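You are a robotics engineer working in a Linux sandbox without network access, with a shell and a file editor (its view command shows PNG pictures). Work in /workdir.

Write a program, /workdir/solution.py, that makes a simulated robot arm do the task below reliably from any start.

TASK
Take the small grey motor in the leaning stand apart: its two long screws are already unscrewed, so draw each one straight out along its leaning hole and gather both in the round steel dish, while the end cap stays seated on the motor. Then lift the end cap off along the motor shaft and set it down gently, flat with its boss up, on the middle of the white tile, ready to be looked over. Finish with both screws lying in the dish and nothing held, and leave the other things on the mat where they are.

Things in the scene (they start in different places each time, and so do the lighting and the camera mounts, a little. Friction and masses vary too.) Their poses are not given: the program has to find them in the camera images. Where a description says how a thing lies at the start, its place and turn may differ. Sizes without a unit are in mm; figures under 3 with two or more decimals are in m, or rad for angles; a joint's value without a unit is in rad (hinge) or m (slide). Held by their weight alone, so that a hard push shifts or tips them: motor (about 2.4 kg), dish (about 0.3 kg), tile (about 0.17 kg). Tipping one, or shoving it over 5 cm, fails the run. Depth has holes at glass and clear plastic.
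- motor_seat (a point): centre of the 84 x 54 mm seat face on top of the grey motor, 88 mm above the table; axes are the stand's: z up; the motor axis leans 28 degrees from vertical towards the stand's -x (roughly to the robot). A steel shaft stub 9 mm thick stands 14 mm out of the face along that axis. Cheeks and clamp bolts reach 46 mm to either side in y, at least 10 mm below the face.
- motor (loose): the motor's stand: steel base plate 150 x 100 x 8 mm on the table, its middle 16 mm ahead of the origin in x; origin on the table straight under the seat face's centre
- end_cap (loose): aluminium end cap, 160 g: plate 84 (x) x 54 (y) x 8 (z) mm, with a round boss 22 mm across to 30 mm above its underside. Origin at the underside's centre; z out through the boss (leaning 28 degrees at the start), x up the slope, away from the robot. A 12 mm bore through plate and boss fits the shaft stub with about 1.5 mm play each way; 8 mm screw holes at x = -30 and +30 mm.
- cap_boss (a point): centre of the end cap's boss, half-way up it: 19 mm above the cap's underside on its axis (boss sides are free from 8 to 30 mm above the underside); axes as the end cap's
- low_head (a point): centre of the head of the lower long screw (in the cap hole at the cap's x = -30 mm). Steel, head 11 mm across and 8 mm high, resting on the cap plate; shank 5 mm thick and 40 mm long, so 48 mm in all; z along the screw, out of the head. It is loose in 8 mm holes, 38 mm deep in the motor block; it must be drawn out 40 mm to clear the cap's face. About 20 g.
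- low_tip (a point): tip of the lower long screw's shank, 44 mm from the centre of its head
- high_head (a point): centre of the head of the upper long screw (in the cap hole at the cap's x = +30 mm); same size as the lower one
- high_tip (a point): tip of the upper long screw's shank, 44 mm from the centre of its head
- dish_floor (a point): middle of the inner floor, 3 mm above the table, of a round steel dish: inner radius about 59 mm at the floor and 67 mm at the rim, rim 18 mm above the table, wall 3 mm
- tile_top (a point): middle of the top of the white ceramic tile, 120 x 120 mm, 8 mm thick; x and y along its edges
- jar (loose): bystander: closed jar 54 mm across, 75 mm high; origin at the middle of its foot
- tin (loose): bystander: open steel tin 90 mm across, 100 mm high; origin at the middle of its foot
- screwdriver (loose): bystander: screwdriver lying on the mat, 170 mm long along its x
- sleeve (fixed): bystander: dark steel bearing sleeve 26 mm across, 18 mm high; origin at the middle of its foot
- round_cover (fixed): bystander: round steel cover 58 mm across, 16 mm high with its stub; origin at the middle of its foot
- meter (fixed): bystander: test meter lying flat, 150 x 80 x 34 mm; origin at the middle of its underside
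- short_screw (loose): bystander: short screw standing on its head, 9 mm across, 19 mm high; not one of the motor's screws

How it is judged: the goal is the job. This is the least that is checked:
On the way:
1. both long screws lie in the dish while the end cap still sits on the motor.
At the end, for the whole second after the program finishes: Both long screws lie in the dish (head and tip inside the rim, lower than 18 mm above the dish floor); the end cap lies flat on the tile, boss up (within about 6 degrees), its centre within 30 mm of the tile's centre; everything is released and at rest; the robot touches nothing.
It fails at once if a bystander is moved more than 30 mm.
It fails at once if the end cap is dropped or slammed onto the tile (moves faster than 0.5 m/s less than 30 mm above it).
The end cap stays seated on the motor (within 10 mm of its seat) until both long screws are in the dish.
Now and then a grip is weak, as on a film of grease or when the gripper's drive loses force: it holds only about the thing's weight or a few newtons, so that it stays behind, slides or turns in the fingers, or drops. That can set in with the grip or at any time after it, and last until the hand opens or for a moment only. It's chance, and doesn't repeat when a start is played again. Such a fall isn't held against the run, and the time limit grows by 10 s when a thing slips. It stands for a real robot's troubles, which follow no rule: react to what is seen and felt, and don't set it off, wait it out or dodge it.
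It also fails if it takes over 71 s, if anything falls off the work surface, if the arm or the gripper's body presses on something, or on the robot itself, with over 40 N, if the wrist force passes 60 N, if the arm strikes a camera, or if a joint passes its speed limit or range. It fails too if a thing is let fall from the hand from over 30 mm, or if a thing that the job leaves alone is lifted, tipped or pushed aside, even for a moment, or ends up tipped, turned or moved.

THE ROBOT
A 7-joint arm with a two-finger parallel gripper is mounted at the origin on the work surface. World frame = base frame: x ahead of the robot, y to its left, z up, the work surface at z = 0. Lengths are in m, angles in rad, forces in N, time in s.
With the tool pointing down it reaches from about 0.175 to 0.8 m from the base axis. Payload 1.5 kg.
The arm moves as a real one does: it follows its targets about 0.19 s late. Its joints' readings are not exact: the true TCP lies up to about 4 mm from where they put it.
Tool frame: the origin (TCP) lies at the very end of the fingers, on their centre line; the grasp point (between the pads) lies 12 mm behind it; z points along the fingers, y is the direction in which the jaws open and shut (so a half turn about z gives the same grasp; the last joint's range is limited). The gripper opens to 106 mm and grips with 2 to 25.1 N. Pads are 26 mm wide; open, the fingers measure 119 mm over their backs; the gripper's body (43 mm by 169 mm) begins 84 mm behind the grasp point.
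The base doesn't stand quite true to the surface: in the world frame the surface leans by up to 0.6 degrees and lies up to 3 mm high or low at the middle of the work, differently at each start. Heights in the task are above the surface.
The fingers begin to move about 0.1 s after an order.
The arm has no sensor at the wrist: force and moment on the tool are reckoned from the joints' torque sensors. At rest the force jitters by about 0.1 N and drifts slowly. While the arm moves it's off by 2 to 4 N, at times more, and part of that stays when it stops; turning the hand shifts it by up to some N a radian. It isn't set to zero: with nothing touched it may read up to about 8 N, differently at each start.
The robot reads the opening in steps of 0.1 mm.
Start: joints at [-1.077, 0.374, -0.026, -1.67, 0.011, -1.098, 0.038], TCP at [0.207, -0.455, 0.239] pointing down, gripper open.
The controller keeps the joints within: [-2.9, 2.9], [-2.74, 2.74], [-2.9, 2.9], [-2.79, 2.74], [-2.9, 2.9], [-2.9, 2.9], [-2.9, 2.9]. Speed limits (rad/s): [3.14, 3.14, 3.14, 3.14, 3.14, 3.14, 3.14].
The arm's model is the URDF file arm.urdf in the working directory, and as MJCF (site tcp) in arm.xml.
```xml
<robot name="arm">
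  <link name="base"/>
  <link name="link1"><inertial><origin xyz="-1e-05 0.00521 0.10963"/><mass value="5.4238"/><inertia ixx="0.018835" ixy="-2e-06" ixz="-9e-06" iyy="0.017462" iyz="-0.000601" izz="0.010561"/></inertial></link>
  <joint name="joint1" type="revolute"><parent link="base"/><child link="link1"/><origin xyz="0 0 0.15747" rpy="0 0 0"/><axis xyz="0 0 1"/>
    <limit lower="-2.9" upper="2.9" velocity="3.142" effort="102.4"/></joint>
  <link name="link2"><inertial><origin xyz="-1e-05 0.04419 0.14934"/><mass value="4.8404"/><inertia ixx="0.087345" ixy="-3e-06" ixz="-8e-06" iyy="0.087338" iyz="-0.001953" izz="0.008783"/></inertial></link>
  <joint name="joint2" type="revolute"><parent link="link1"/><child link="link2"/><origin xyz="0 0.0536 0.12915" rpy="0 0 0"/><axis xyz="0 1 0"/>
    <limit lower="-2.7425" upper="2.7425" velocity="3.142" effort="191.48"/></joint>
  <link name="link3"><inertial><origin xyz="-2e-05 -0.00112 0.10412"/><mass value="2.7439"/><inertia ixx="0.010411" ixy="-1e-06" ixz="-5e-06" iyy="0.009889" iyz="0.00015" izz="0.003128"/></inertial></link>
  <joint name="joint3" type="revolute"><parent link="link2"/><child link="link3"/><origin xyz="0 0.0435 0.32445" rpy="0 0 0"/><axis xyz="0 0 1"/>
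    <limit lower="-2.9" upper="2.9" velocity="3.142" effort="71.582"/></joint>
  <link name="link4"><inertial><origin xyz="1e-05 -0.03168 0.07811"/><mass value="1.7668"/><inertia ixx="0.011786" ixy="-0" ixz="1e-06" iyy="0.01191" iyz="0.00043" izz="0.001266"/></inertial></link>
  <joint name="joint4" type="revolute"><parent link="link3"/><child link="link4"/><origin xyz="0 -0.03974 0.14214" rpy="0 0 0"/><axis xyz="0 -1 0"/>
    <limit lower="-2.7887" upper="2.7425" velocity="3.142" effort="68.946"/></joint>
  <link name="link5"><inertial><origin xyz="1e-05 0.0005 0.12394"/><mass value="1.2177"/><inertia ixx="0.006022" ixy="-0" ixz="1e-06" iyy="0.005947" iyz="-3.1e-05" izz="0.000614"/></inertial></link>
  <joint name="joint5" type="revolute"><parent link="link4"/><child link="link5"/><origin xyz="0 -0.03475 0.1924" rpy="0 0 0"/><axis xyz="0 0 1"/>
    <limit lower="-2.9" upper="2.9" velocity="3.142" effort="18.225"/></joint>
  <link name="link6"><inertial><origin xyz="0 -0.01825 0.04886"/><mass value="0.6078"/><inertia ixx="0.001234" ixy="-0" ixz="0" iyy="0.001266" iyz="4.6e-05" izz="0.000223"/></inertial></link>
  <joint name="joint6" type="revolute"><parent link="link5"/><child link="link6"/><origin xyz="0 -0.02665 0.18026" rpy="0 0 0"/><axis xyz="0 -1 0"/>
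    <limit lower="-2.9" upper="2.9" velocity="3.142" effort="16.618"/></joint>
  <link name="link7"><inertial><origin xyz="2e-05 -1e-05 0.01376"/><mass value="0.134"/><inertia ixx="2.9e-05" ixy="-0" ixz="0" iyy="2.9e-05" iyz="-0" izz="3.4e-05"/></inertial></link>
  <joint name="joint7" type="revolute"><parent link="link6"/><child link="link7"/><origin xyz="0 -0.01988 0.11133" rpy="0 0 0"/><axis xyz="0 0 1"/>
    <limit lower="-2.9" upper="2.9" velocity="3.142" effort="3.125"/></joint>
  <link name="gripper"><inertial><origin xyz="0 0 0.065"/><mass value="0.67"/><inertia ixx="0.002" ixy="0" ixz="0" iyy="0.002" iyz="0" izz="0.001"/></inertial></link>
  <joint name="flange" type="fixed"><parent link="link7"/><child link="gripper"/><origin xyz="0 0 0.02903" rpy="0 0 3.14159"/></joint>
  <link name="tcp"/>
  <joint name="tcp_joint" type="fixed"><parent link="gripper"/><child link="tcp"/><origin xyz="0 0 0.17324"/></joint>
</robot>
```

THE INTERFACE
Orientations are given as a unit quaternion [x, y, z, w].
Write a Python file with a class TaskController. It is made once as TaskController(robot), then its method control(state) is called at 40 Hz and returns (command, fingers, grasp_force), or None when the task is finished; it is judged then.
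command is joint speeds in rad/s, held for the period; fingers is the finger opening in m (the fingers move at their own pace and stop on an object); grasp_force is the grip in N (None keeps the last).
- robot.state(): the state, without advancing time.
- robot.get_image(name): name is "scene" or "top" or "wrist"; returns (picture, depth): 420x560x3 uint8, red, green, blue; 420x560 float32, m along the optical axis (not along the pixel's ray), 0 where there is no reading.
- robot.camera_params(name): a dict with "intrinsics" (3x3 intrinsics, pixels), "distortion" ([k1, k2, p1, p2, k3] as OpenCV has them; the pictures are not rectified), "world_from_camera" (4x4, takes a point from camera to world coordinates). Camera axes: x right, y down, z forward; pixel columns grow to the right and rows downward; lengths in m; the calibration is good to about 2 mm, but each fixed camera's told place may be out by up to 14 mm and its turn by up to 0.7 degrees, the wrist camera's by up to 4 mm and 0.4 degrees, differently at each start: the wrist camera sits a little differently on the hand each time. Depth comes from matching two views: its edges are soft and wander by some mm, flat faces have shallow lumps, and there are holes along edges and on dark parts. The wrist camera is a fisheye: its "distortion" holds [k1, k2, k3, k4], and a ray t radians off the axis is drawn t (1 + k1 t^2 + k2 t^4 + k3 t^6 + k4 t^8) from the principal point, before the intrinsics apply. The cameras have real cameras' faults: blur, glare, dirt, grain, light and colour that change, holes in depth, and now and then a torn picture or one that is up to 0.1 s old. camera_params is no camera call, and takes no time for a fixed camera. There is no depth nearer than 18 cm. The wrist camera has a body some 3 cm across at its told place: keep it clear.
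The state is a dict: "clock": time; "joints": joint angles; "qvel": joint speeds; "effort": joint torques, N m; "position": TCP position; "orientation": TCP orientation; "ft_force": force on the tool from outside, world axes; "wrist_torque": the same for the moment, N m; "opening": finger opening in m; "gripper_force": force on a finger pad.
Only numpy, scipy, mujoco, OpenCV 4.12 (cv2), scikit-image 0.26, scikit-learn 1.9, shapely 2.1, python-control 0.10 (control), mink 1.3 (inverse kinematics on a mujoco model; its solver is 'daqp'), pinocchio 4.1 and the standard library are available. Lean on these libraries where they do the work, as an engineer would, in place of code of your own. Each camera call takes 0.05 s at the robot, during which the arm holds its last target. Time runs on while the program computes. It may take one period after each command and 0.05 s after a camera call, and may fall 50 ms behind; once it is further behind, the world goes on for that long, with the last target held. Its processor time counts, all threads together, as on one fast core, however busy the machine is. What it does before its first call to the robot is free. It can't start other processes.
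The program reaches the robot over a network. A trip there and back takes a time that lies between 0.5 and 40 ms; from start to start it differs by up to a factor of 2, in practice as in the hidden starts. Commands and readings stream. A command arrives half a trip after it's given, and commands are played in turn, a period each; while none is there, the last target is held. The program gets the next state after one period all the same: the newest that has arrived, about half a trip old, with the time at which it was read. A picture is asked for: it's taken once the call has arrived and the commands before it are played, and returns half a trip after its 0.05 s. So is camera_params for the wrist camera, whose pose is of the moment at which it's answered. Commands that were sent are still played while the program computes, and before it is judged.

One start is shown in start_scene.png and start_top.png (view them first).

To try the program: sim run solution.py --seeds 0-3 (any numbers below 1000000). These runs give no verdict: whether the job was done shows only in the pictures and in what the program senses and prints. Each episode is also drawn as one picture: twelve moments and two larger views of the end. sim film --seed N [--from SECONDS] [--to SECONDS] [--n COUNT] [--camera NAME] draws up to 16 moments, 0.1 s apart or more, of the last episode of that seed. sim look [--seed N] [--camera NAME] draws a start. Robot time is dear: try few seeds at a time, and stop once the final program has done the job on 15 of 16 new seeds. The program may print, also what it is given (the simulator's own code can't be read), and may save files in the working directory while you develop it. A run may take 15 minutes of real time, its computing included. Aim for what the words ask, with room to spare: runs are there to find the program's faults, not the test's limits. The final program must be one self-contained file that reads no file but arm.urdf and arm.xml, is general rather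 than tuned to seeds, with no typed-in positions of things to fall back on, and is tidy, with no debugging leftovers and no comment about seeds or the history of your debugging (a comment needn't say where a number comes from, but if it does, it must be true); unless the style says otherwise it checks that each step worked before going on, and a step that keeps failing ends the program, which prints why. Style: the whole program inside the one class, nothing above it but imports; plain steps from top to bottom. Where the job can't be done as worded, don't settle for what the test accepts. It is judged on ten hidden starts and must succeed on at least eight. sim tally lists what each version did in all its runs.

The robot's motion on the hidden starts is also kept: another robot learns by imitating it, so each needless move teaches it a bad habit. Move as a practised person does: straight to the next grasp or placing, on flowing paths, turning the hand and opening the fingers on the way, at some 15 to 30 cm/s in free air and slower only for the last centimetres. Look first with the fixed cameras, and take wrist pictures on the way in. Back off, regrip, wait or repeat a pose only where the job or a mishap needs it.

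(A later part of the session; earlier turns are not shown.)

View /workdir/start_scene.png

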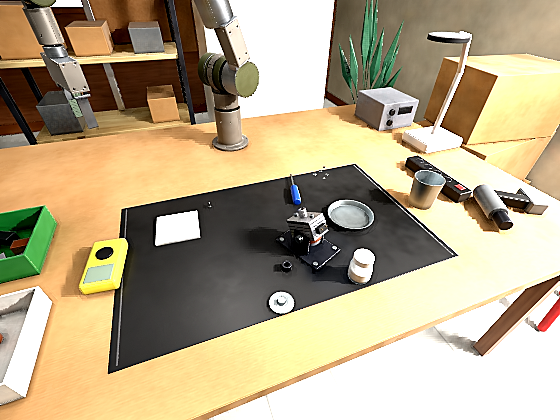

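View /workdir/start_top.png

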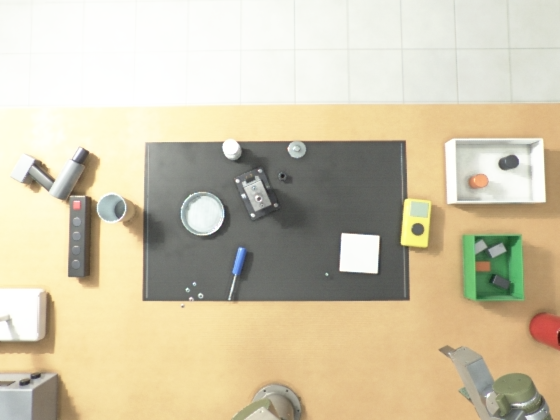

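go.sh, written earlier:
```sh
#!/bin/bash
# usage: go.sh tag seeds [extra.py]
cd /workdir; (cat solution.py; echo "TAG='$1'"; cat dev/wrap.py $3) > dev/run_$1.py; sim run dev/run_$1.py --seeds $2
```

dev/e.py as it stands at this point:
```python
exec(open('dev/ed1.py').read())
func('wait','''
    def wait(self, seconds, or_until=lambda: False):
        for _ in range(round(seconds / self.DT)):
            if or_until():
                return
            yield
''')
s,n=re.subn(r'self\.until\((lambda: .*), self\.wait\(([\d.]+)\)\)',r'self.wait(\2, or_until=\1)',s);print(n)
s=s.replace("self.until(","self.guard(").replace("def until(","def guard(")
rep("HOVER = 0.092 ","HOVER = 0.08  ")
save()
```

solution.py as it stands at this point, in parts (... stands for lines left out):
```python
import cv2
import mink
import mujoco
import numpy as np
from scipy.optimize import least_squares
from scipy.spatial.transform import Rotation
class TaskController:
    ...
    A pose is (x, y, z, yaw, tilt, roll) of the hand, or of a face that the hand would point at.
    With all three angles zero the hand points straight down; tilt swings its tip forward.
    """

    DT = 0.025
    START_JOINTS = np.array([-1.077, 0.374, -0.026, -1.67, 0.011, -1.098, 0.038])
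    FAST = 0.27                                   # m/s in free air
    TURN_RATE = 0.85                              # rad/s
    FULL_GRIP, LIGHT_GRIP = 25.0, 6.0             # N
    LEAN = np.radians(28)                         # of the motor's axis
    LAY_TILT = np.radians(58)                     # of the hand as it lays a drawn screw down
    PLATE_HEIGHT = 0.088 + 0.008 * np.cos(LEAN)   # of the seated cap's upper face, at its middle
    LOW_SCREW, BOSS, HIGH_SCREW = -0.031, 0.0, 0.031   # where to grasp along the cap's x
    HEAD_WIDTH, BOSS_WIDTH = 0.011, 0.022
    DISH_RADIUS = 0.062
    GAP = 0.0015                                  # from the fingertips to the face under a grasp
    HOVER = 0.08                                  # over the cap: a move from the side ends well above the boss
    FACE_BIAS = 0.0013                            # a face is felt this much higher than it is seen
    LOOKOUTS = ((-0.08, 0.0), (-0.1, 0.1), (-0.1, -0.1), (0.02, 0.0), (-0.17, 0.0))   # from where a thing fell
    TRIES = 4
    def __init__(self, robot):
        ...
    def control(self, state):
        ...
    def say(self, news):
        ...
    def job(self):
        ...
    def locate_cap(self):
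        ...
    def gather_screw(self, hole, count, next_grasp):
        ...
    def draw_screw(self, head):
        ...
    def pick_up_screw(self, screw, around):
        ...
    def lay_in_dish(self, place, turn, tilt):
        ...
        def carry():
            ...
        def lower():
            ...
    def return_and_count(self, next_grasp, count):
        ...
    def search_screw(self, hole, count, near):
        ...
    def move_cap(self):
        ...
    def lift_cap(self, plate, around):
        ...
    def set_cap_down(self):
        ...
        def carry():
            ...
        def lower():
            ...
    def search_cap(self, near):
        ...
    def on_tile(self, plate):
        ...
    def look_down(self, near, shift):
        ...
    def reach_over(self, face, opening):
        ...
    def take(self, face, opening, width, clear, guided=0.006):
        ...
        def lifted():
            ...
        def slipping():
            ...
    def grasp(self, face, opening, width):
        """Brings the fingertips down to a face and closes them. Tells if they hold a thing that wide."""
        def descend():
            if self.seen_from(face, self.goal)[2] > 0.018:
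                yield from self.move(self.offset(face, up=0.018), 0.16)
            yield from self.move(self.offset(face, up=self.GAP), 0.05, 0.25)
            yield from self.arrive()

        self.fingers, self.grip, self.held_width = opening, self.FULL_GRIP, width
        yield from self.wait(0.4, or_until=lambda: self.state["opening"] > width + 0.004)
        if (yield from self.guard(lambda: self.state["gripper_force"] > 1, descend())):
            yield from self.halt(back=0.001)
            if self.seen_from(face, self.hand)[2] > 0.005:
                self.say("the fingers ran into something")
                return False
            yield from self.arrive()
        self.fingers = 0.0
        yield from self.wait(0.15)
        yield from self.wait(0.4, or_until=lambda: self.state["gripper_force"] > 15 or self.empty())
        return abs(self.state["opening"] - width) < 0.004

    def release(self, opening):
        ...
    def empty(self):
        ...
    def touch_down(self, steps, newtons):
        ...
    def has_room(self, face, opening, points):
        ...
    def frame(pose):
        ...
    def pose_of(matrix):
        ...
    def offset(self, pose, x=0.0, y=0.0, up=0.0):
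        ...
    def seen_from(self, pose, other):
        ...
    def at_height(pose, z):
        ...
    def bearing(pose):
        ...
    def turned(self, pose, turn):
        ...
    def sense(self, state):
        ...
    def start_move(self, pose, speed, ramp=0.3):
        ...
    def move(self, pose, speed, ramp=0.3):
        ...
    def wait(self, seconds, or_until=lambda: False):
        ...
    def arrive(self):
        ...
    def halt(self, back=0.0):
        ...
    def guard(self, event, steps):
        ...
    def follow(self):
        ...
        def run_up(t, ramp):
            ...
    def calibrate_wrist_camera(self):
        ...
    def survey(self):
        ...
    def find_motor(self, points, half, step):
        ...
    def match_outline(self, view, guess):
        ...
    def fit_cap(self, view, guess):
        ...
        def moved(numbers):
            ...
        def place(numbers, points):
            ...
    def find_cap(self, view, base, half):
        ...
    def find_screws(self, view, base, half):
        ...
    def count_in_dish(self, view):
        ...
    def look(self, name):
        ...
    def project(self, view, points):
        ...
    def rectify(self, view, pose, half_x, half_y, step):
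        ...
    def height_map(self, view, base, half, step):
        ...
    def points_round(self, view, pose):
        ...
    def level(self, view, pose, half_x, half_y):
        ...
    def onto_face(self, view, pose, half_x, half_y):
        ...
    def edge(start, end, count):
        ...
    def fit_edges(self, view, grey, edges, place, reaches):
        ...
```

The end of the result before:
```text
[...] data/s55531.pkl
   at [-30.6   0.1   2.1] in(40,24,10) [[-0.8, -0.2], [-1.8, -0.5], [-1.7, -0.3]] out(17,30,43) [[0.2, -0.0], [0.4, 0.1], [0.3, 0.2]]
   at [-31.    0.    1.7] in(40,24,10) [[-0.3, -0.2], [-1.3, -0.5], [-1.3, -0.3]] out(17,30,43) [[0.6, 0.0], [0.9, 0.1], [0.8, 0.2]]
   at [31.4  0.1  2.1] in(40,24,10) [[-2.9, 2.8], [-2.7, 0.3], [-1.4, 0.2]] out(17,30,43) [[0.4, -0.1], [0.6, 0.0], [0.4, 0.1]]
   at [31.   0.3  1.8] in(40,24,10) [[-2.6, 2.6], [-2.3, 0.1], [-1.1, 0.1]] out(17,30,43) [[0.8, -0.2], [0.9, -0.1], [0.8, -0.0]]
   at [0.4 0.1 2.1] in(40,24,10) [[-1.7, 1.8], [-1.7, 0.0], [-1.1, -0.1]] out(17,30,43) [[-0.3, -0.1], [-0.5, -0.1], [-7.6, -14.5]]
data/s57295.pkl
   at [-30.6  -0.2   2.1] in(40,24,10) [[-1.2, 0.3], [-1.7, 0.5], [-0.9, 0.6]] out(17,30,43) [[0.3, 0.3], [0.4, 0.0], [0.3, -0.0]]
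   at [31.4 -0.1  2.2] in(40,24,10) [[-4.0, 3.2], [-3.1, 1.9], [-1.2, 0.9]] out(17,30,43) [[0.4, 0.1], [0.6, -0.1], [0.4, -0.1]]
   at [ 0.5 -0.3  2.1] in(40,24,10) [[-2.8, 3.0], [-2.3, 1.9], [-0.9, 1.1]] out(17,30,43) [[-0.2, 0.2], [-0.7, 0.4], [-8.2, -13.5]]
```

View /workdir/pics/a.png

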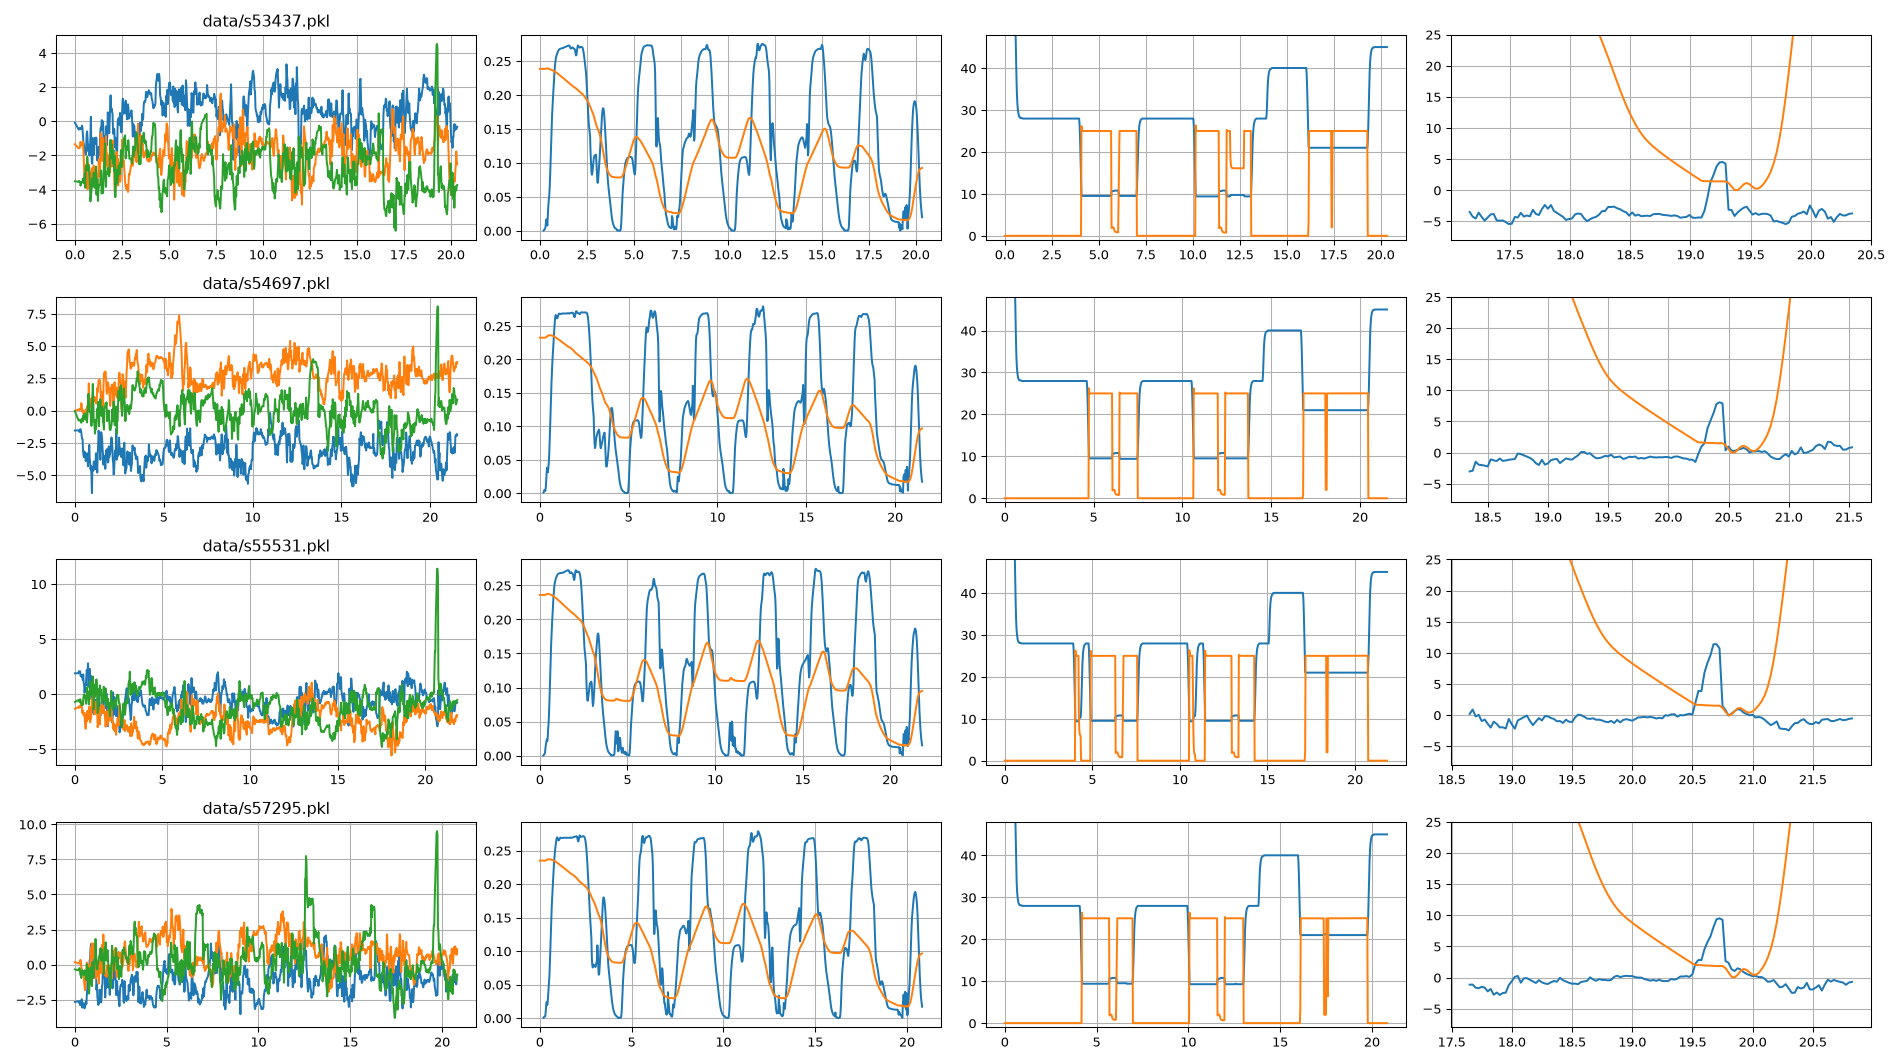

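```bash
cd /workdir; cat > dev/e.py <<'E'
exec(open('dev/ed1.py').read())
rep('self.state["gripper_force"] > 15 or','self.state["gripper_force"] > 0.8 * self.grip or')
rep("TURN_RATE = 0.85","TURN_RATE = 0.8 ")
save()
E
python dev/e.py
# A: wrong first fix + cap stays behind unfelt + cap slides
cat dev/verb.py > dev/tA.py; cat >> dev/tA.py <<'E'
    def gather_screw(s,h,**k):
        if h<0: s.plate=s.offset(s.plate,0,.011)
        yield from super().gather_screw(h,**k)
    def sense(s,st):
        if getattr(s,'fake',0)==1: st=dict(st,gripper_force=25.)
        super().sense(st)
    def grasp(s,f,o,w):
        r=yield from super().grasp(f,o,w)
        if w==s.BOSS_WIDTH and not hasattr(s,'fake'): s.fake=1
        return r
    def set_cap_down(s):
        if s.fake==2 and not hasattr(s,'at'): s.at=s.state['clock']+.9;s.n=0
        return (yield from super().set_cap_down())
    def meddle(s,out):
        if getattr(s,'fake',0)==1:
            if s.seen_from(s.plate,s.hand)[2]<.02: return out[0],.023,out[2]
            s.fake=2
        if hasattr(s,'at') and s.state['clock']>s.at:
            s.n+=1
            if s.n<=1: return out[0],.0235,out[2]
        return out
E
# B: drop both screws; force the diagonal, then the end-to-end grasp
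cat dev/drop.py > dev/tB.py; cat >> dev/tB.py <<'E'
    def gather_screw(s,*a,**k):
        s.arm_drop=np.random.default_rng().uniform(1.0,1.25);s.t0=None;s.want=.036 if k['count']==1 else .058
        yield from Base.gather_screw(s,*a,**k)
    def move_cap(s):
        s.want=None;yield from Base.move_cap(s)
    def has_room(s,f,o,p): return (s.want is None or o==s.want) and super().has_room(f,o,p)
E
dev/go.sh A 24-25 dev/tA.py | grep -v printed; dev/go.sh B 26-27 dev/tB.py | grep -v printed
```

```text
seed 24: ran (18.42 s, 0.92 s of it while the program computed)
  peaks (forces smoothed over 0.04 s; joint_speed as a share of its limit): {'wrist_N': 11.82, 'joint_speed': 0.58}
      0.2 s  the fingers do not show clearly; keeping the wrist camera's told place
      2.9 s     fit None
      3.2 s     fit [637.3 -33.3  93.5   0.2]
      3.5 s     fit [636.5 -33.   93.2   0.9]
      8.2 s     screws half 0.066 [[0.0, -22.0, 2.0, 12.0]]
      8.8 s  screw 1 is in the dish
      9.8 s     halt 0.001 z 114.5 tile 17.0 dish 29.8
      9.8 s  the fingers ran into something
      9.8 s  looking for the screw
     11.2 s     screws half 0.066 [[-2.0, -20.0, -1.0, 12.0]]
     11.2 s     screws half 0.21 [[-1.0, -20.0, -1.0, 6.0]]
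     12.3 s     screws half 0.066 [[0.0, -22.0, -1.0, 12.0]]
     12.3 s     screws half 0.21 [[-1.0, -20.0, -1.0, 6.0]]
     13.9 s     screws half 0.066 [[-2.0, -18.0, -1.0, 0.0]]
     13.9 s     screws half 0.21 [[-1.0, -20.0, -1.0, 6.0]]
     15.3 s     screws half 0.066 [[-2.0, -20.0, -1.0, 12.0]]
     15.3 s     screws half 0.21 [[-1.0, -20.0, -1.0, 6.0]]
     16.9 s     screws half 0.066 [[-0.0, -20.0, -1.0, 0.0]]
     16.9 s     screws half 0.21 [[-1.0, -20.0, -1.0, 6.0]]
     16.9 s  giving up: screw 2 has fallen where it cannot be seen
    key 54073
seed 25: ran (12.4 s, 0.9 s of it while the program computed)
  peaks (forces smoothed over 0.04 s; joint_speed as a share of its limit): {'wrist_N': 17.21, 'joint_speed': 0.38}
      2.5 s     fit [568.1 -56.1  93.4 -13. ]
      2.8 s     fit [568.4 -56.6  92.7 -13.1]
      3.6 s     halt 0.001 z 84.9 tile 16.7 dish 29.5
      3.7 s  the fingers ran into something
      3.7 s  looking for the screw
      5.2 s     screws half 0.066 []
      5.2 s     screws half 0.21 []
      6.3 s     screws half 0.066 []
      6.3 s     screws half 0.21 []
      7.9 s     screws half 0.066 []
      7.9 s     screws half 0.21 []
      9.3 s     screws half 0.066 []
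      9.3 s     screws half 0.21 []
     10.9 s     screws half 0.066 []
     10.9 s     screws half 0.21 []
     10.9 s  giving up: screw 1 has fallen where it cannot be seen
    key 54500
seed 24 drawn, picture: /workdir/pics/film_62_24.png
seed 25 drawn, picture: /workdir/pics/film_62_25.png
2 run
seed 26: ran (41.3 s, 1.02 s of it while the program computed)
  peaks (forces smoothed over 0.04 s; joint_speed as a share of its limit): {'wrist_N': 11.75, 'joint_speed': 0.44}
      4.2 s     grasp [595.  21.  76.   6.  28.   0.] 0.028 True 0.0096
      5.5 s     DROPPED at 1.08 [571.95 -46.02 131.8 ]
      5.8 s  looking for the screw
      7.5 s     screws half 0.066 []
      7.5 s     screws half 0.21 [[567.0, -73.0, -2.0, -346.0]]
     10.7 s     grasp [547. -78.  -2.  44.   0.   0.] 0.036 True 0.0101
     15.9 s     screws half 0.066 [[621.0, -284.0, -0.0, -49.0]]
     16.7 s  screw 1 is in the dish
     18.0 s     grasp [649.  26. 105.   6.  28.   0.] 0.028 True 0.0096
     19.4 s     DROPPED at 1.20 [609.81 -66.87 150.45]
     19.6 s  looking for the screw
     21.4 s     screws half 0.066 [[617.0, -284.0, -0.0, -49.0]]
     21.4 s     screws half 0.21 [[618.0, -286.0, -0.0, -48.0], [595.0, -102.0, -2.0, -336.0]]
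     24.6 s     grasp [ 595. -102.   -2.  -66.    0.    0.] 0.058 False 0.0240
     24.6 s  looking for the screw
     27.2 s     screws half 0.066 [[617.0, -287.0, -0.0, -49.0]]
     27.2 s     screws half 0.21 [[618.0, -286.0, 0.0, -46.0], [608.0, -98.0, -2.0, -346.0]]
     30.6 s     grasp [608. -98.  -2. -76.   0.   0.] 0.058 False 0.0247
     30.6 s  looking for the screw
     33.5 s     screws half 0.066 [[617.0, -284.0, -0.0, -49.0]]
     33.5 s     screws half 0.21 [[617.0, -285.0, -0.0, -45.0], [620.0, -95.0, -2.0, -345.0]]
     37.0 s     grasp [620. -95.  -2. -75.   0.   0.] 0.058 False 0.0240
     37.0 s  looking for the screw
     39.8 s     screws half 0.066 [[617.0, -284.0, 0.0, -49.0]]
     39.8 s     screws half 0.21 [[617.0, -285.0, 0.0, -45.0], [634.0, -93.0, -2.0, -345.0]]
     39.8 s  giving up: screw 2 does not get into the dish
    key 56149
seed 27: ran (39.22 s, 0.65 s of it while the program computed)
  peaks (forces smoothed over 0.04 s; joint_speed as a share of its limit): {'wrist_N': 6.77, 'joint_speed': 0.52}
      4.5 s     grasp [580.  -9.  81. -13.  28.   0.] 0.028 True 0.0097
      5.8 s     DROPPED at 1.05 [528.74 -53.65 133.68]
      6.0 s  looking for the screw
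      7.8 s     screws half 0.066 []
      7.8 s     screws half 0.21 [[514.0, -74.0, 0.0, -360.0]]
     10.7 s     grasp [494. -74.   0.  30.   0.   0.] 0.036 True 0.0102
     15.6 s     screws half 0.066 [[485.0, -224.0, 2.0, -38.0]]
     16.3 s  screw 1 is in the dish
     17.6 s     grasp [633. -21. 110. -13.  28.   0.] 0.028 True 0.0097
     18.8 s     DROPPED at 1.02 [576.72 -51.41 162.91]
     19.0 s  looking for the screw
     20.7 s     screws half 0.066 [[480.0, -226.0, 2.0, -38.0]]
     20.7 s     screws half 0.21 [[481.0, -226.0, 2.0, -34.0]]
     21.9 s     screws half 0.066 [[484.0, -226.0, 1.0, -38.0]]
     21.9 s     screws half 0.21 [[503.0, -65.0, -1.0, -190.0], [483.0, -228.0, 2.0, -46.0]]
     25.7 s     grasp [503. -65.  -1.  80.   0.   0.] 0.058 True 0.0464
     31.5 s     screws half 0.066 [[484.0, -226.0, 1.0, -38.0], [473.0, -249.0, 1.0, -206.0]]
     32.1 s  screw 2 is in the dish
     33.5 s     grasp [606. -15.  95. -13.  28.   0.] 0.04 True 0.0210
     37.9 s     cap half 0.06 [591.5 280.5  19.1  24.6   0.1  -0.1]
     37.9 s  the end cap lies on the tile
    key 53491
seed 26 drawn, picture: /workdir/pics/film_64_26.png
seed 27 drawn, picture: /workdir/pics/film_64_27.png
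2 run
```

```bash
cd /workdir; python - <<'E'
import sys;sys.path.insert(0,'.')
from solution import *
import pickle
np.set_printoptions(precision=1,suppress=True,linewidth=200)
c=TaskController(None)
log,pics=pickle.load(open('data/A54073.pkl','rb'))
a=[cv2.resize(p['picture'][200:350,150:410,::-1],None,fx=3,fy=3,interpolation=cv2.INTER_CUBIC) for p in pics[:1]]
a+=[cv2.resize(p['picture'][130:280,150:410,::-1],None,fx=3,fy=3,interpolation=cv2.INTER_CUBIC) for p in pics[5:7]]
d=pics[5]['depth'][130:280,150:410];h=cv2.applyColorMap(np.clip((d-.2)/.25*255,0,255).astype(np.uint8),cv2.COLORMAP_TURBO);h[d==0]=0;a.append(cv2.resize(h,None,fx=3,fy=3))
cv2.imwrite('pics/a.png',np.vstack([np.hstack(a[:2]),np.hstack(a[2:])]))
for f,a,b in (('B56149',23.7,24.7),('B53491',24.9,25.8)):
  log,pics=pickle.load(open(f'data/{f}.pkl','rb'))
  for l in log:
    if a<l['clock']<b: print(round(l['clock'],2),round(l['cmd'][2]*1e3,1),round(l['position'][2]*1e3,1),round(l['opening']*1e3,1),round(l['gripper_force'],1),l['ft_force'])
E
```

View /workdir/pics/a.png

```text
23.73 15.2 43.8 58.0 0.0 [ 2.1 -1.3 -0.2]
23.75 13.1 39.9 58.0 0.0 [ 2.  -1.1 -0. ]
23.77 11.3 36.2 58.0 0.0 [ 1.2 -1.  -0.4]
23.8 9.8 32.5 58.0 0.0 [ 1.7 -0.9  0.2]
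23.82 8.5 29.2 58.0 0.0 [ 1.5 -0.7 -0.1]
23.85 7.2 26.0 58.0 0.0 [ 2.2 -0.6 -0.4]
23.88 6.0 23.1 58.0 0.0 [ 2.3  0.3 -0.7]
23.9 4.7 20.5 58.0 0.0 [ 2.   0.4 -0.1]
23.93 3.5 18.1 58.0 0.0 [ 1.6  0.1 -0.4]
23.95 2.4 16.1 58.0 0.0 [ 2.   0.4 -0.8]
23.98 1.5 14.2 58.0 0.0 [ 1.8  0.2 -1.1]
24.0 0.7 12.5 58.0 0.0 [ 1.5  0.3 -0.5]
24.02 0.2 10.9 58.0 0.0 [ 1.4  0.6 -0.3]
24.05 -0.2 9.4 58.0 0.0 [1.5 0.2 0.5]
24.07 -0.4 8.0 58.0 0.0 [1.7 0.5 0.5]
24.1 -0.5 6.7 58.0 0.0 [ 1.4 -0.1  1. ]
24.12 -0.5 5.5 58.0 0.0 [1.6 0.1 1.1]
24.15 -0.5 4.5 58.0 0.0 [2.1 0.  0.8]
24.18 -0.5 3.5 58.0 0.0 [2.4 0.  0.3]
24.2 -0.5 2.8 58.0 0.0 [ 2.1 -0.2  0.7]
24.23 -0.5 2.2 58.0 0.0 [2.  0.4 0.5]
24.25 -0.5 1.7 58.0 0.0 [2.  0.3 0.4]
24.27 -0.5 1.3 58.0 0.0 [2.2 0.3 0.6]
24.3 -0.5 1.1 58.0 0.0 [2.4 0.3 0.9]
24.32 -0.5 0.9 58.0 0.0 [2.4 0.2 1.1]
24.35 -0.5 0.7 58.0 0.0 [2.2 0.2 1.5]
24.38 -0.5 0.6 58.0 0.0 [2.4 0.4 1.5]
24.4 -0.5 0.5 56.4 0.0 [2.4 0.4 1.5]
24.43 -0.5 0.4 53.1 0.0 [2.5 0.4 1.7]
24.45 -0.5 0.4 49.0 0.0 [2.5 0.5 1.7]
24.48 -0.5 0.3 44.3 10.0 [1.7 0.4 4.5]
24.5 -0.5 0.7 39.2 10.8 [-1.1  0.2  8.7]
24.52 -0.5 1.3 34.0 10.2 [-1.  -0.4  7.2]
24.55 -0.5 1.9 28.7 14.3 [-0.7 -0.6  9.7]
24.57 -0.5 2.3 24.0 21.9 [ 0.3 -1.  11.9]
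24.6 -0.3 2.4 22.3 21.7 [ 1.4 -1.2 10.8]
24.62 0.2 2.5 21.7 21.8 [ 1.4 -1.6 10.9]
24.65 1.2 2.5 21.5 21.8 [ 1.6 -2.1 10.3]
24.68 2.8 2.5 21.3 21.5 [ 1.8 -2.2  9.7]
24.93 23.3 56.1 58.0 0.0 [-2.6  1.7  2.8]
24.95 20.2 52.1 58.0 0.0 [-3.   1.5  3. ]
24.98 17.5 48.1 58.0 0.0 [-2.6  2.7  3.5]
25.0 15.2 44.2 58.0 0.0 [-1.9  3.5  3.2]
25.02 13.1 40.3 58.0 0.0 [-1.6  3.6  3.1]
25.05 11.4 36.5 58.0 0.0 [-1.9  3.9  3.1]
25.07 10.0 32.9 58.0 0.0 [-1.8  4.4  2.9]
25.1 8.7 29.5 58.0 0.0 [-2.5  4.5  2.9]
25.12 7.5 26.3 58.0 0.0 [-1.5  4.5  3.3]
25.15 6.2 23.4 58.0 0.0 [-2.2  4.1  2.7]
25.18 5.0 20.7 58.0 0.0 [-2.   3.2  2.6]
25.2 3.9 18.4 58.0 0.0 [-2.5  3.   2.5]
25.23 3.0 16.3 58.0 0.0 [-3.   3.4  2.9]
25.25 2.2 14.4 58.0 0.0 [-3.   3.1  2.7]
25.27 1.7 12.7 58.0 0.0 [-2.3  3.6  2.7]
25.3 1.3 11.1 58.0 0.0 [-2.4  3.4  2.6]
25.32 1.1 9.7 58.0 0.0 [-2.3  3.6  2.7]
25.35 1.0 8.3 58.0 0.0 [-2.7  3.9  3. ]
25.38 1.0 7.1 58.0 0.0 [-2.7  3.9  3.1]
25.4 1.0 6.0 58.0 0.0 [-2.8  3.7  3.3]
25.43 1.0 5.1 58.0 0.0 [-2.8  3.6  3.2]
25.45 1.0 4.4 58.0 0.0 [-2.7  3.6  3.2]
25.48 1.0 3.7 58.0 0.0 [-2.8  3.3  3. ]
25.5 1.0 3.3 58.0 0.0 [-2.7  3.3  3.1]
25.52 1.0 2.9 58.0 0.0 [-2.6  3.4  3. ]
25.55 1.0 2.6 58.0 0.0 [-2.8  3.1  2.9]
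25.57 1.0 2.4 58.0 0.0 [-2.6  3.1  3.1]
25.6 1.0 2.2 58.0 0.0 [-2.6  3.3  3.1]
25.62 1.0 2.1 58.0 0.0 [-2.6  3.3  3.1]
25.65 1.0 2.0 56.4 0.0 [-2.7  3.1  3.4]
25.68 1.0 1.9 53.1 0.0 [-2.7  2.9  3.2]
25.7 1.0 1.8 49.0 0.0 [-3.   2.9  3.3]
25.73 1.0 1.7 46.4 25.1 [-2.7  2.8  3.3]
25.75 1.1 1.7 46.3 25.0 [-2.7  2.7  3.4]
25.77 1.4 1.7 46.2 25.0 [-2.5  2.9  3.5]
```

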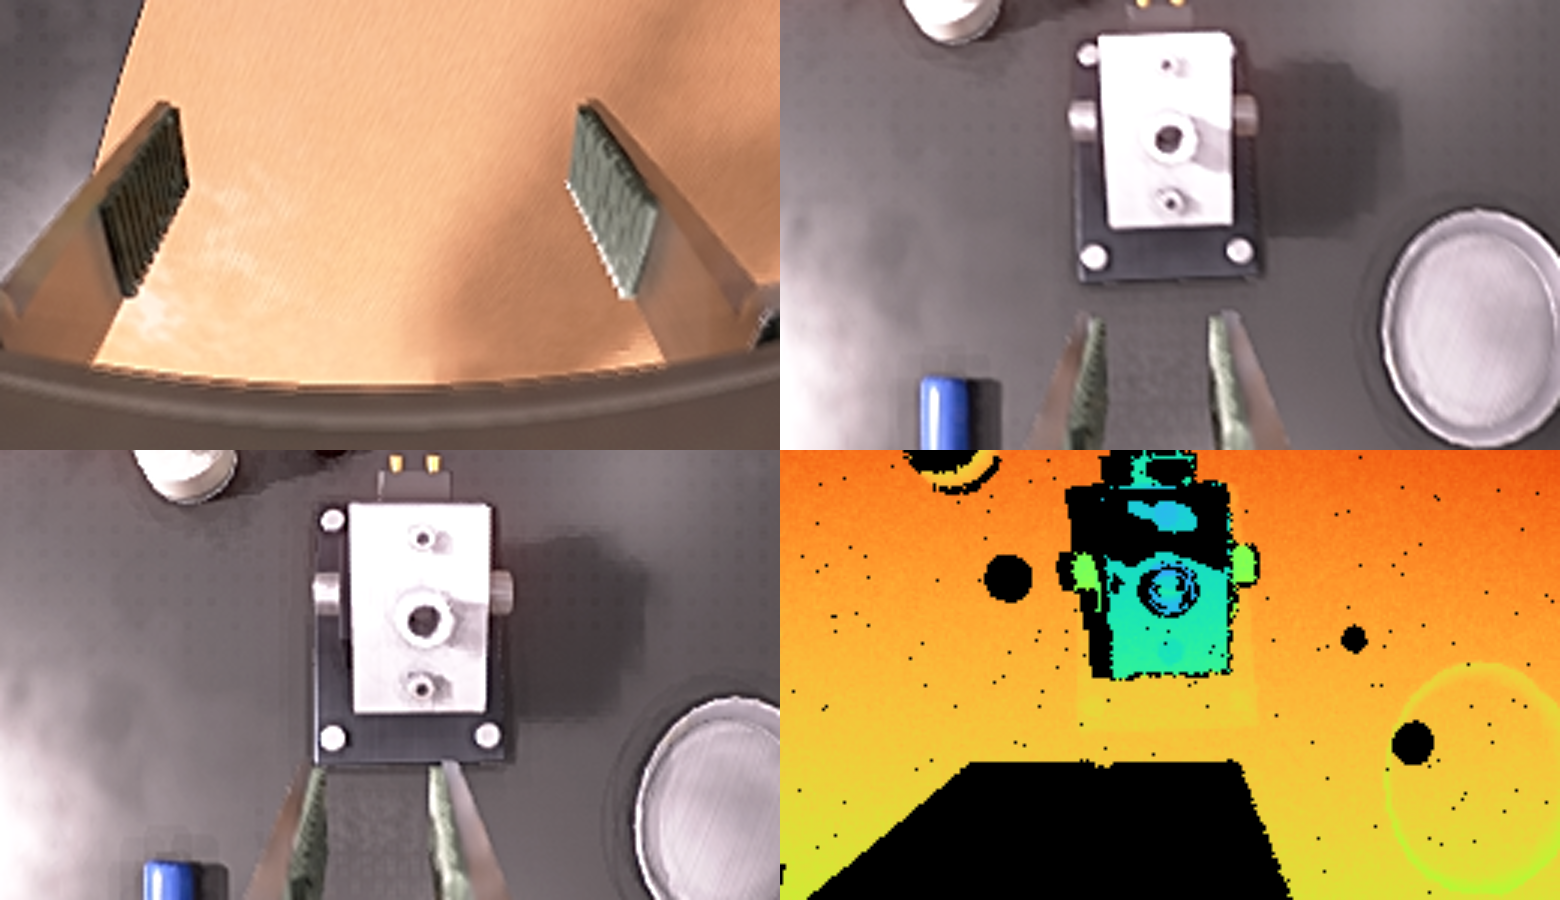

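```bash
cd /workdir; cat > dev/off3.py <<'E'
import sys;sys.path.insert(0,'.')
from solution import *
import pickle,glob,time
np.set_printoptions(precision=1,suppress=True,linewidth=200)
class R:
    def __init__(s,d,st): s.d=d;s.st=st
    def camera_params(s,n): return s.d[n]
    def state(s): return s.st
class C(TaskController):
    def fit_edges(s,*a):
        r=super().fit_edges(*a);s.last.append((r[0]*1e3,round(r[1],2)));return r
    def match_outline(s,*a):
        r=super().match_outline(*a);s.m=round(r[0],2);return r
seen=set()
for f in sorted(glob.glob('data/[ABdmnps]5*.pkl')):
    if f[6:] in seen: continue
    seen.add(f[6:])
    log,pics=pickle.load(open(f,'rb'));top=[i for i,p in enumerate(pics) if p['n']=='top'][0]
    c=C(R({'top':pics[top],'wrist':pics[0]},dict(log[0])));c.last=[]
    c.look=lambda n:pics[0] if n=='wrist' else pics[top]
    c.say=lambda x:None
    c.calibrate_wrist_camera();out=f'{f} {c.last[-1]} ';c.survey()
    for p in pics[top+1:top+3]:
        c.last=[];r=c.fit_cap(p,c.plate);out+=f' | {c.m} {[x[1] for x in c.last]} {None if r is None else r[:4]*[1e3,1e3,1e3,57.3]}'
    print(out.replace('np.float64',''))
E
OMP_NUM_THREADS=1 python dev/off3.py
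```

```text
data/A54073.pkl (array([-0.7, -2.9,  0.6]), (0.58))  | 3.54 [(0.51), (0.5)] None | 3.62 [(0.93), (0.93)] [637.3 -33.3  93.5   0.2]
data/A54500.pkl (array([-0.8, -2.2, -0.6]), (1.0))  | 3.81 [(0.72), (0.75)] [568.1 -56.1  93.4 -13. ] | 3.83 [(0.93), (0.92)] [568.5 -56.6  92.8 -13.2]
data/B53491.pkl (array([1.1, 2.9, 1.1]), (1.0))  | 3.8 [(0.9), (0.89)] [611.2 -11.6  91.9 -12.3] | 3.79 [(1.0), (1.0)] [606.8 -15.2  94.1 -13.3]
data/B56149.pkl (array([-2.2, -0.6, -1.2]), (1.0))  | 3.82 [(1.0), (1.0)] [622.6  23.6  89.7   5.9] | 3.77 [(1.0), (1.0)] [622.5  23.4  89.6   5.9]
data/d51650.pkl (array([ 0.5, -0.8, -1. ]), (0.95))  | 3.8 [(0.9), (0.9)] [644.2  50.9  94.1 -12.9] | 3.81 [(0.97), (0.96)] [644.2  51.   94.4 -13.5]
data/d55412.pkl (array([ 1. ,  2. , -1.1]), (1.0))  | 3.79 [(0.99), (0.94)] [652.5   2.8  90.6  10. ] | 3.8 [(1.0), (1.0)] [652.1   3.4  90.6   9.9]
data/d56485.pkl (array([-0.1, -1.1, -1. ]), (1.0))  | 3.78 [(0.94), (0.86)] [561.3  18.9  92.4   9.3] | 3.79 [(0.99), (0.97)] [561.2  19.5  92.5   8.8]
data/d57334.pkl (array([ 0.9,  1.6, -3.1]), (0.98))  | 3.81 [(0.81), (0.78)] [614.2  -5.   94.1   0.8] | 3.8 [(0.94), (0.94)] [615.6  -3.6  91.3  -0.6]
data/m52794.pkl (array([-2.3,  1.6,  0.9]), (1.0))  | 3.79 [(0.97), (0.97)] [564.3 -54.4  88.9 -20.2] | 3.76 [(0.93), (0.92)] [564.1 -54.1  89.  -20.9]
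data/m53672.pkl (array([1.4, 0.4, 2.9]), (0.98))  | 3.82 [(0.82), (0.89)] [637.    2.7  94.1 -12.4] | 3.82 [(0.99), (0.97)] [636.    2.   94.6 -11.5]
data/m54135.pkl (array([3.7, 1.3, 1.6]), (1.0))  | 3.81 [(0.81), (0.71)] [659.9  20.2  90.5 -12.9] | 3.79 [(1.0), (1.0)] [659.5  19.8  90.6 -13. ]
data/m57629.pkl (array([-1.7, -2.3,  1.6]), (1.0))  | 3.78 [(0.72), (0.81)] [661.9 -18.   90.7 -16.6] | 3.81 [(1.0), (1.0)] [656.6 -21.8  93.4 -17.6]
data/n53554.pkl (array([-0.5, -2.3, -1.2]), (1.0))  | 3.64 [(0.79), (0.81)] [597.  -25.4  91.7  14. ] | 3.65 [(0.92), (0.96)] [596.4 -25.8  90.5  14.1]
data/n54125.pkl (array([-2.1,  0.9,  0.3]), (0.97))  | 3.8 [(0.86), (0.9)] [570.9 -49.7  90.5 -19.5] | 3.75 [(0.91), (0.91)] [570.8 -49.8  90.6 -19.7]
data/n54412.pkl (array([ 1.1,  0.4, -1.8]), (0.98))  | 3.78 [(0.85), (0.86)] [630.5 -11.   89.6   9. ] | 3.78 [(0.97), (0.97)] [632.7  -9.6  91.    8.6]
data/n55370.pkl (array([-1.3,  1.5, -1.7]), (0.98))  | 3.38 [(0.61), (0.6)] None | 3.66 [(0.88), (0.9)] [619.5 -46.2  94.3 -28.1]
data/p53579.pkl (array([-1.2, -0.3, -2.3]), (0.98))  | 3.78 [(0.96), (0.99)] [582.7 -36.6  95.1 -12.7] | 3.81 [(0.96), (0.96)] [582.7 -36.2  95.1 -13.4]
data/p53634.pkl (array([ 2.2, -0.1, -2.5]), (1.0))  | 3.83 [(0.81), (0.68)] [656.5  34.9  94.  -14.1] | 3.8 [(0.9), (0.89)] [656.4  34.5  94.  -14.2]
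data/p53980.pkl (array([ 1.5, -3.4, -2.8]), (1.0))  | 3.77 [(0.94), (0.94)] [595.6  -3.3  88.7 -23. ] | 3.77 [(1.0), (1.0)] [595.4  -3.3  88.7 -23. ]
data/p54257.pkl (array([-1.2,  0.8, -2.8]), (1.0))  | 3.68 [(0.96), (0.96)] [634.7  27.   94.7 -17.7] | 3.73 [(0.97), (0.97)] [633.9  26.6  95.  -17.4]
data/p55445.pkl (array([-0.8,  1.2, -0.9]), (0.98))  | 3.75 [(0.88), (0.89)] [616.8 -12.7  92.2  14.9] | 3.79 [(0.85), (0.85)] [616.8 -12.8  92.2  14.7]
data/p56015.pkl (array([-0.1, -1.8, -0.1]), (0.95))  | 3.78 [(0.65), (0.65)] [562.6  40.6  92.5 -12. ] | 3.78 [(0.98), (0.98)] [562.7  41.5  92.6 -12. ]
data/p56090.pkl (array([ 3.4, -0.3, -3. ]), (1.0))  | 3.83 [(0.79), (0.85)] [609.5 -78.9  92.1 -14.6] | 3.82 [(1.0), (1.0)] [609.2 -79.2  92.1 -14. ]
data/p57251.pkl (array([ 0.9,  2.3, -2.2]), (1.0))  | 3.8 [(0.97), (0.99)] [581.7  17.6  92.3 -11.9] | 3.77 [(1.0), (1.0)] [581.   17.2  92.7 -11.8]
data/s53437.pkl (array([-0.4,  1. ,  0.9]), (1.0))  | 3.81 [(1.0), (1.0)] [613.8 -21.7  89.7   3. ] | 3.81 [(0.99), (0.99)] [613.6 -21.7  89.8   2.7]
data/s54697.pkl (array([ 0.1,  0.6, -4. ]), (0.98))  | 3.55 [(0.5), (0.5)] None | 3.64 [(0.79), (0.64)] [667.5  14.8  94.1 -20.1]
data/s55531.pkl (array([ 1.1,  0.5, -1.8]), (1.0))  | 3.79 [(1.0), (0.94)] [593.8 -17.5  92.    4.8] | 3.78 [(0.83), (0.83)] [592.9 -18.4  92.4   4.2]
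data/s57295.pkl (array([ 2.2,  0.5, -1.3]), (1.0))  | 3.78 [(0.68), (0.67)] [588.9 -10.1  93.6 -13.3] | 3.78 [(0.89), (0.89)] [588.2 -10.1  94.3 -14. ]
```

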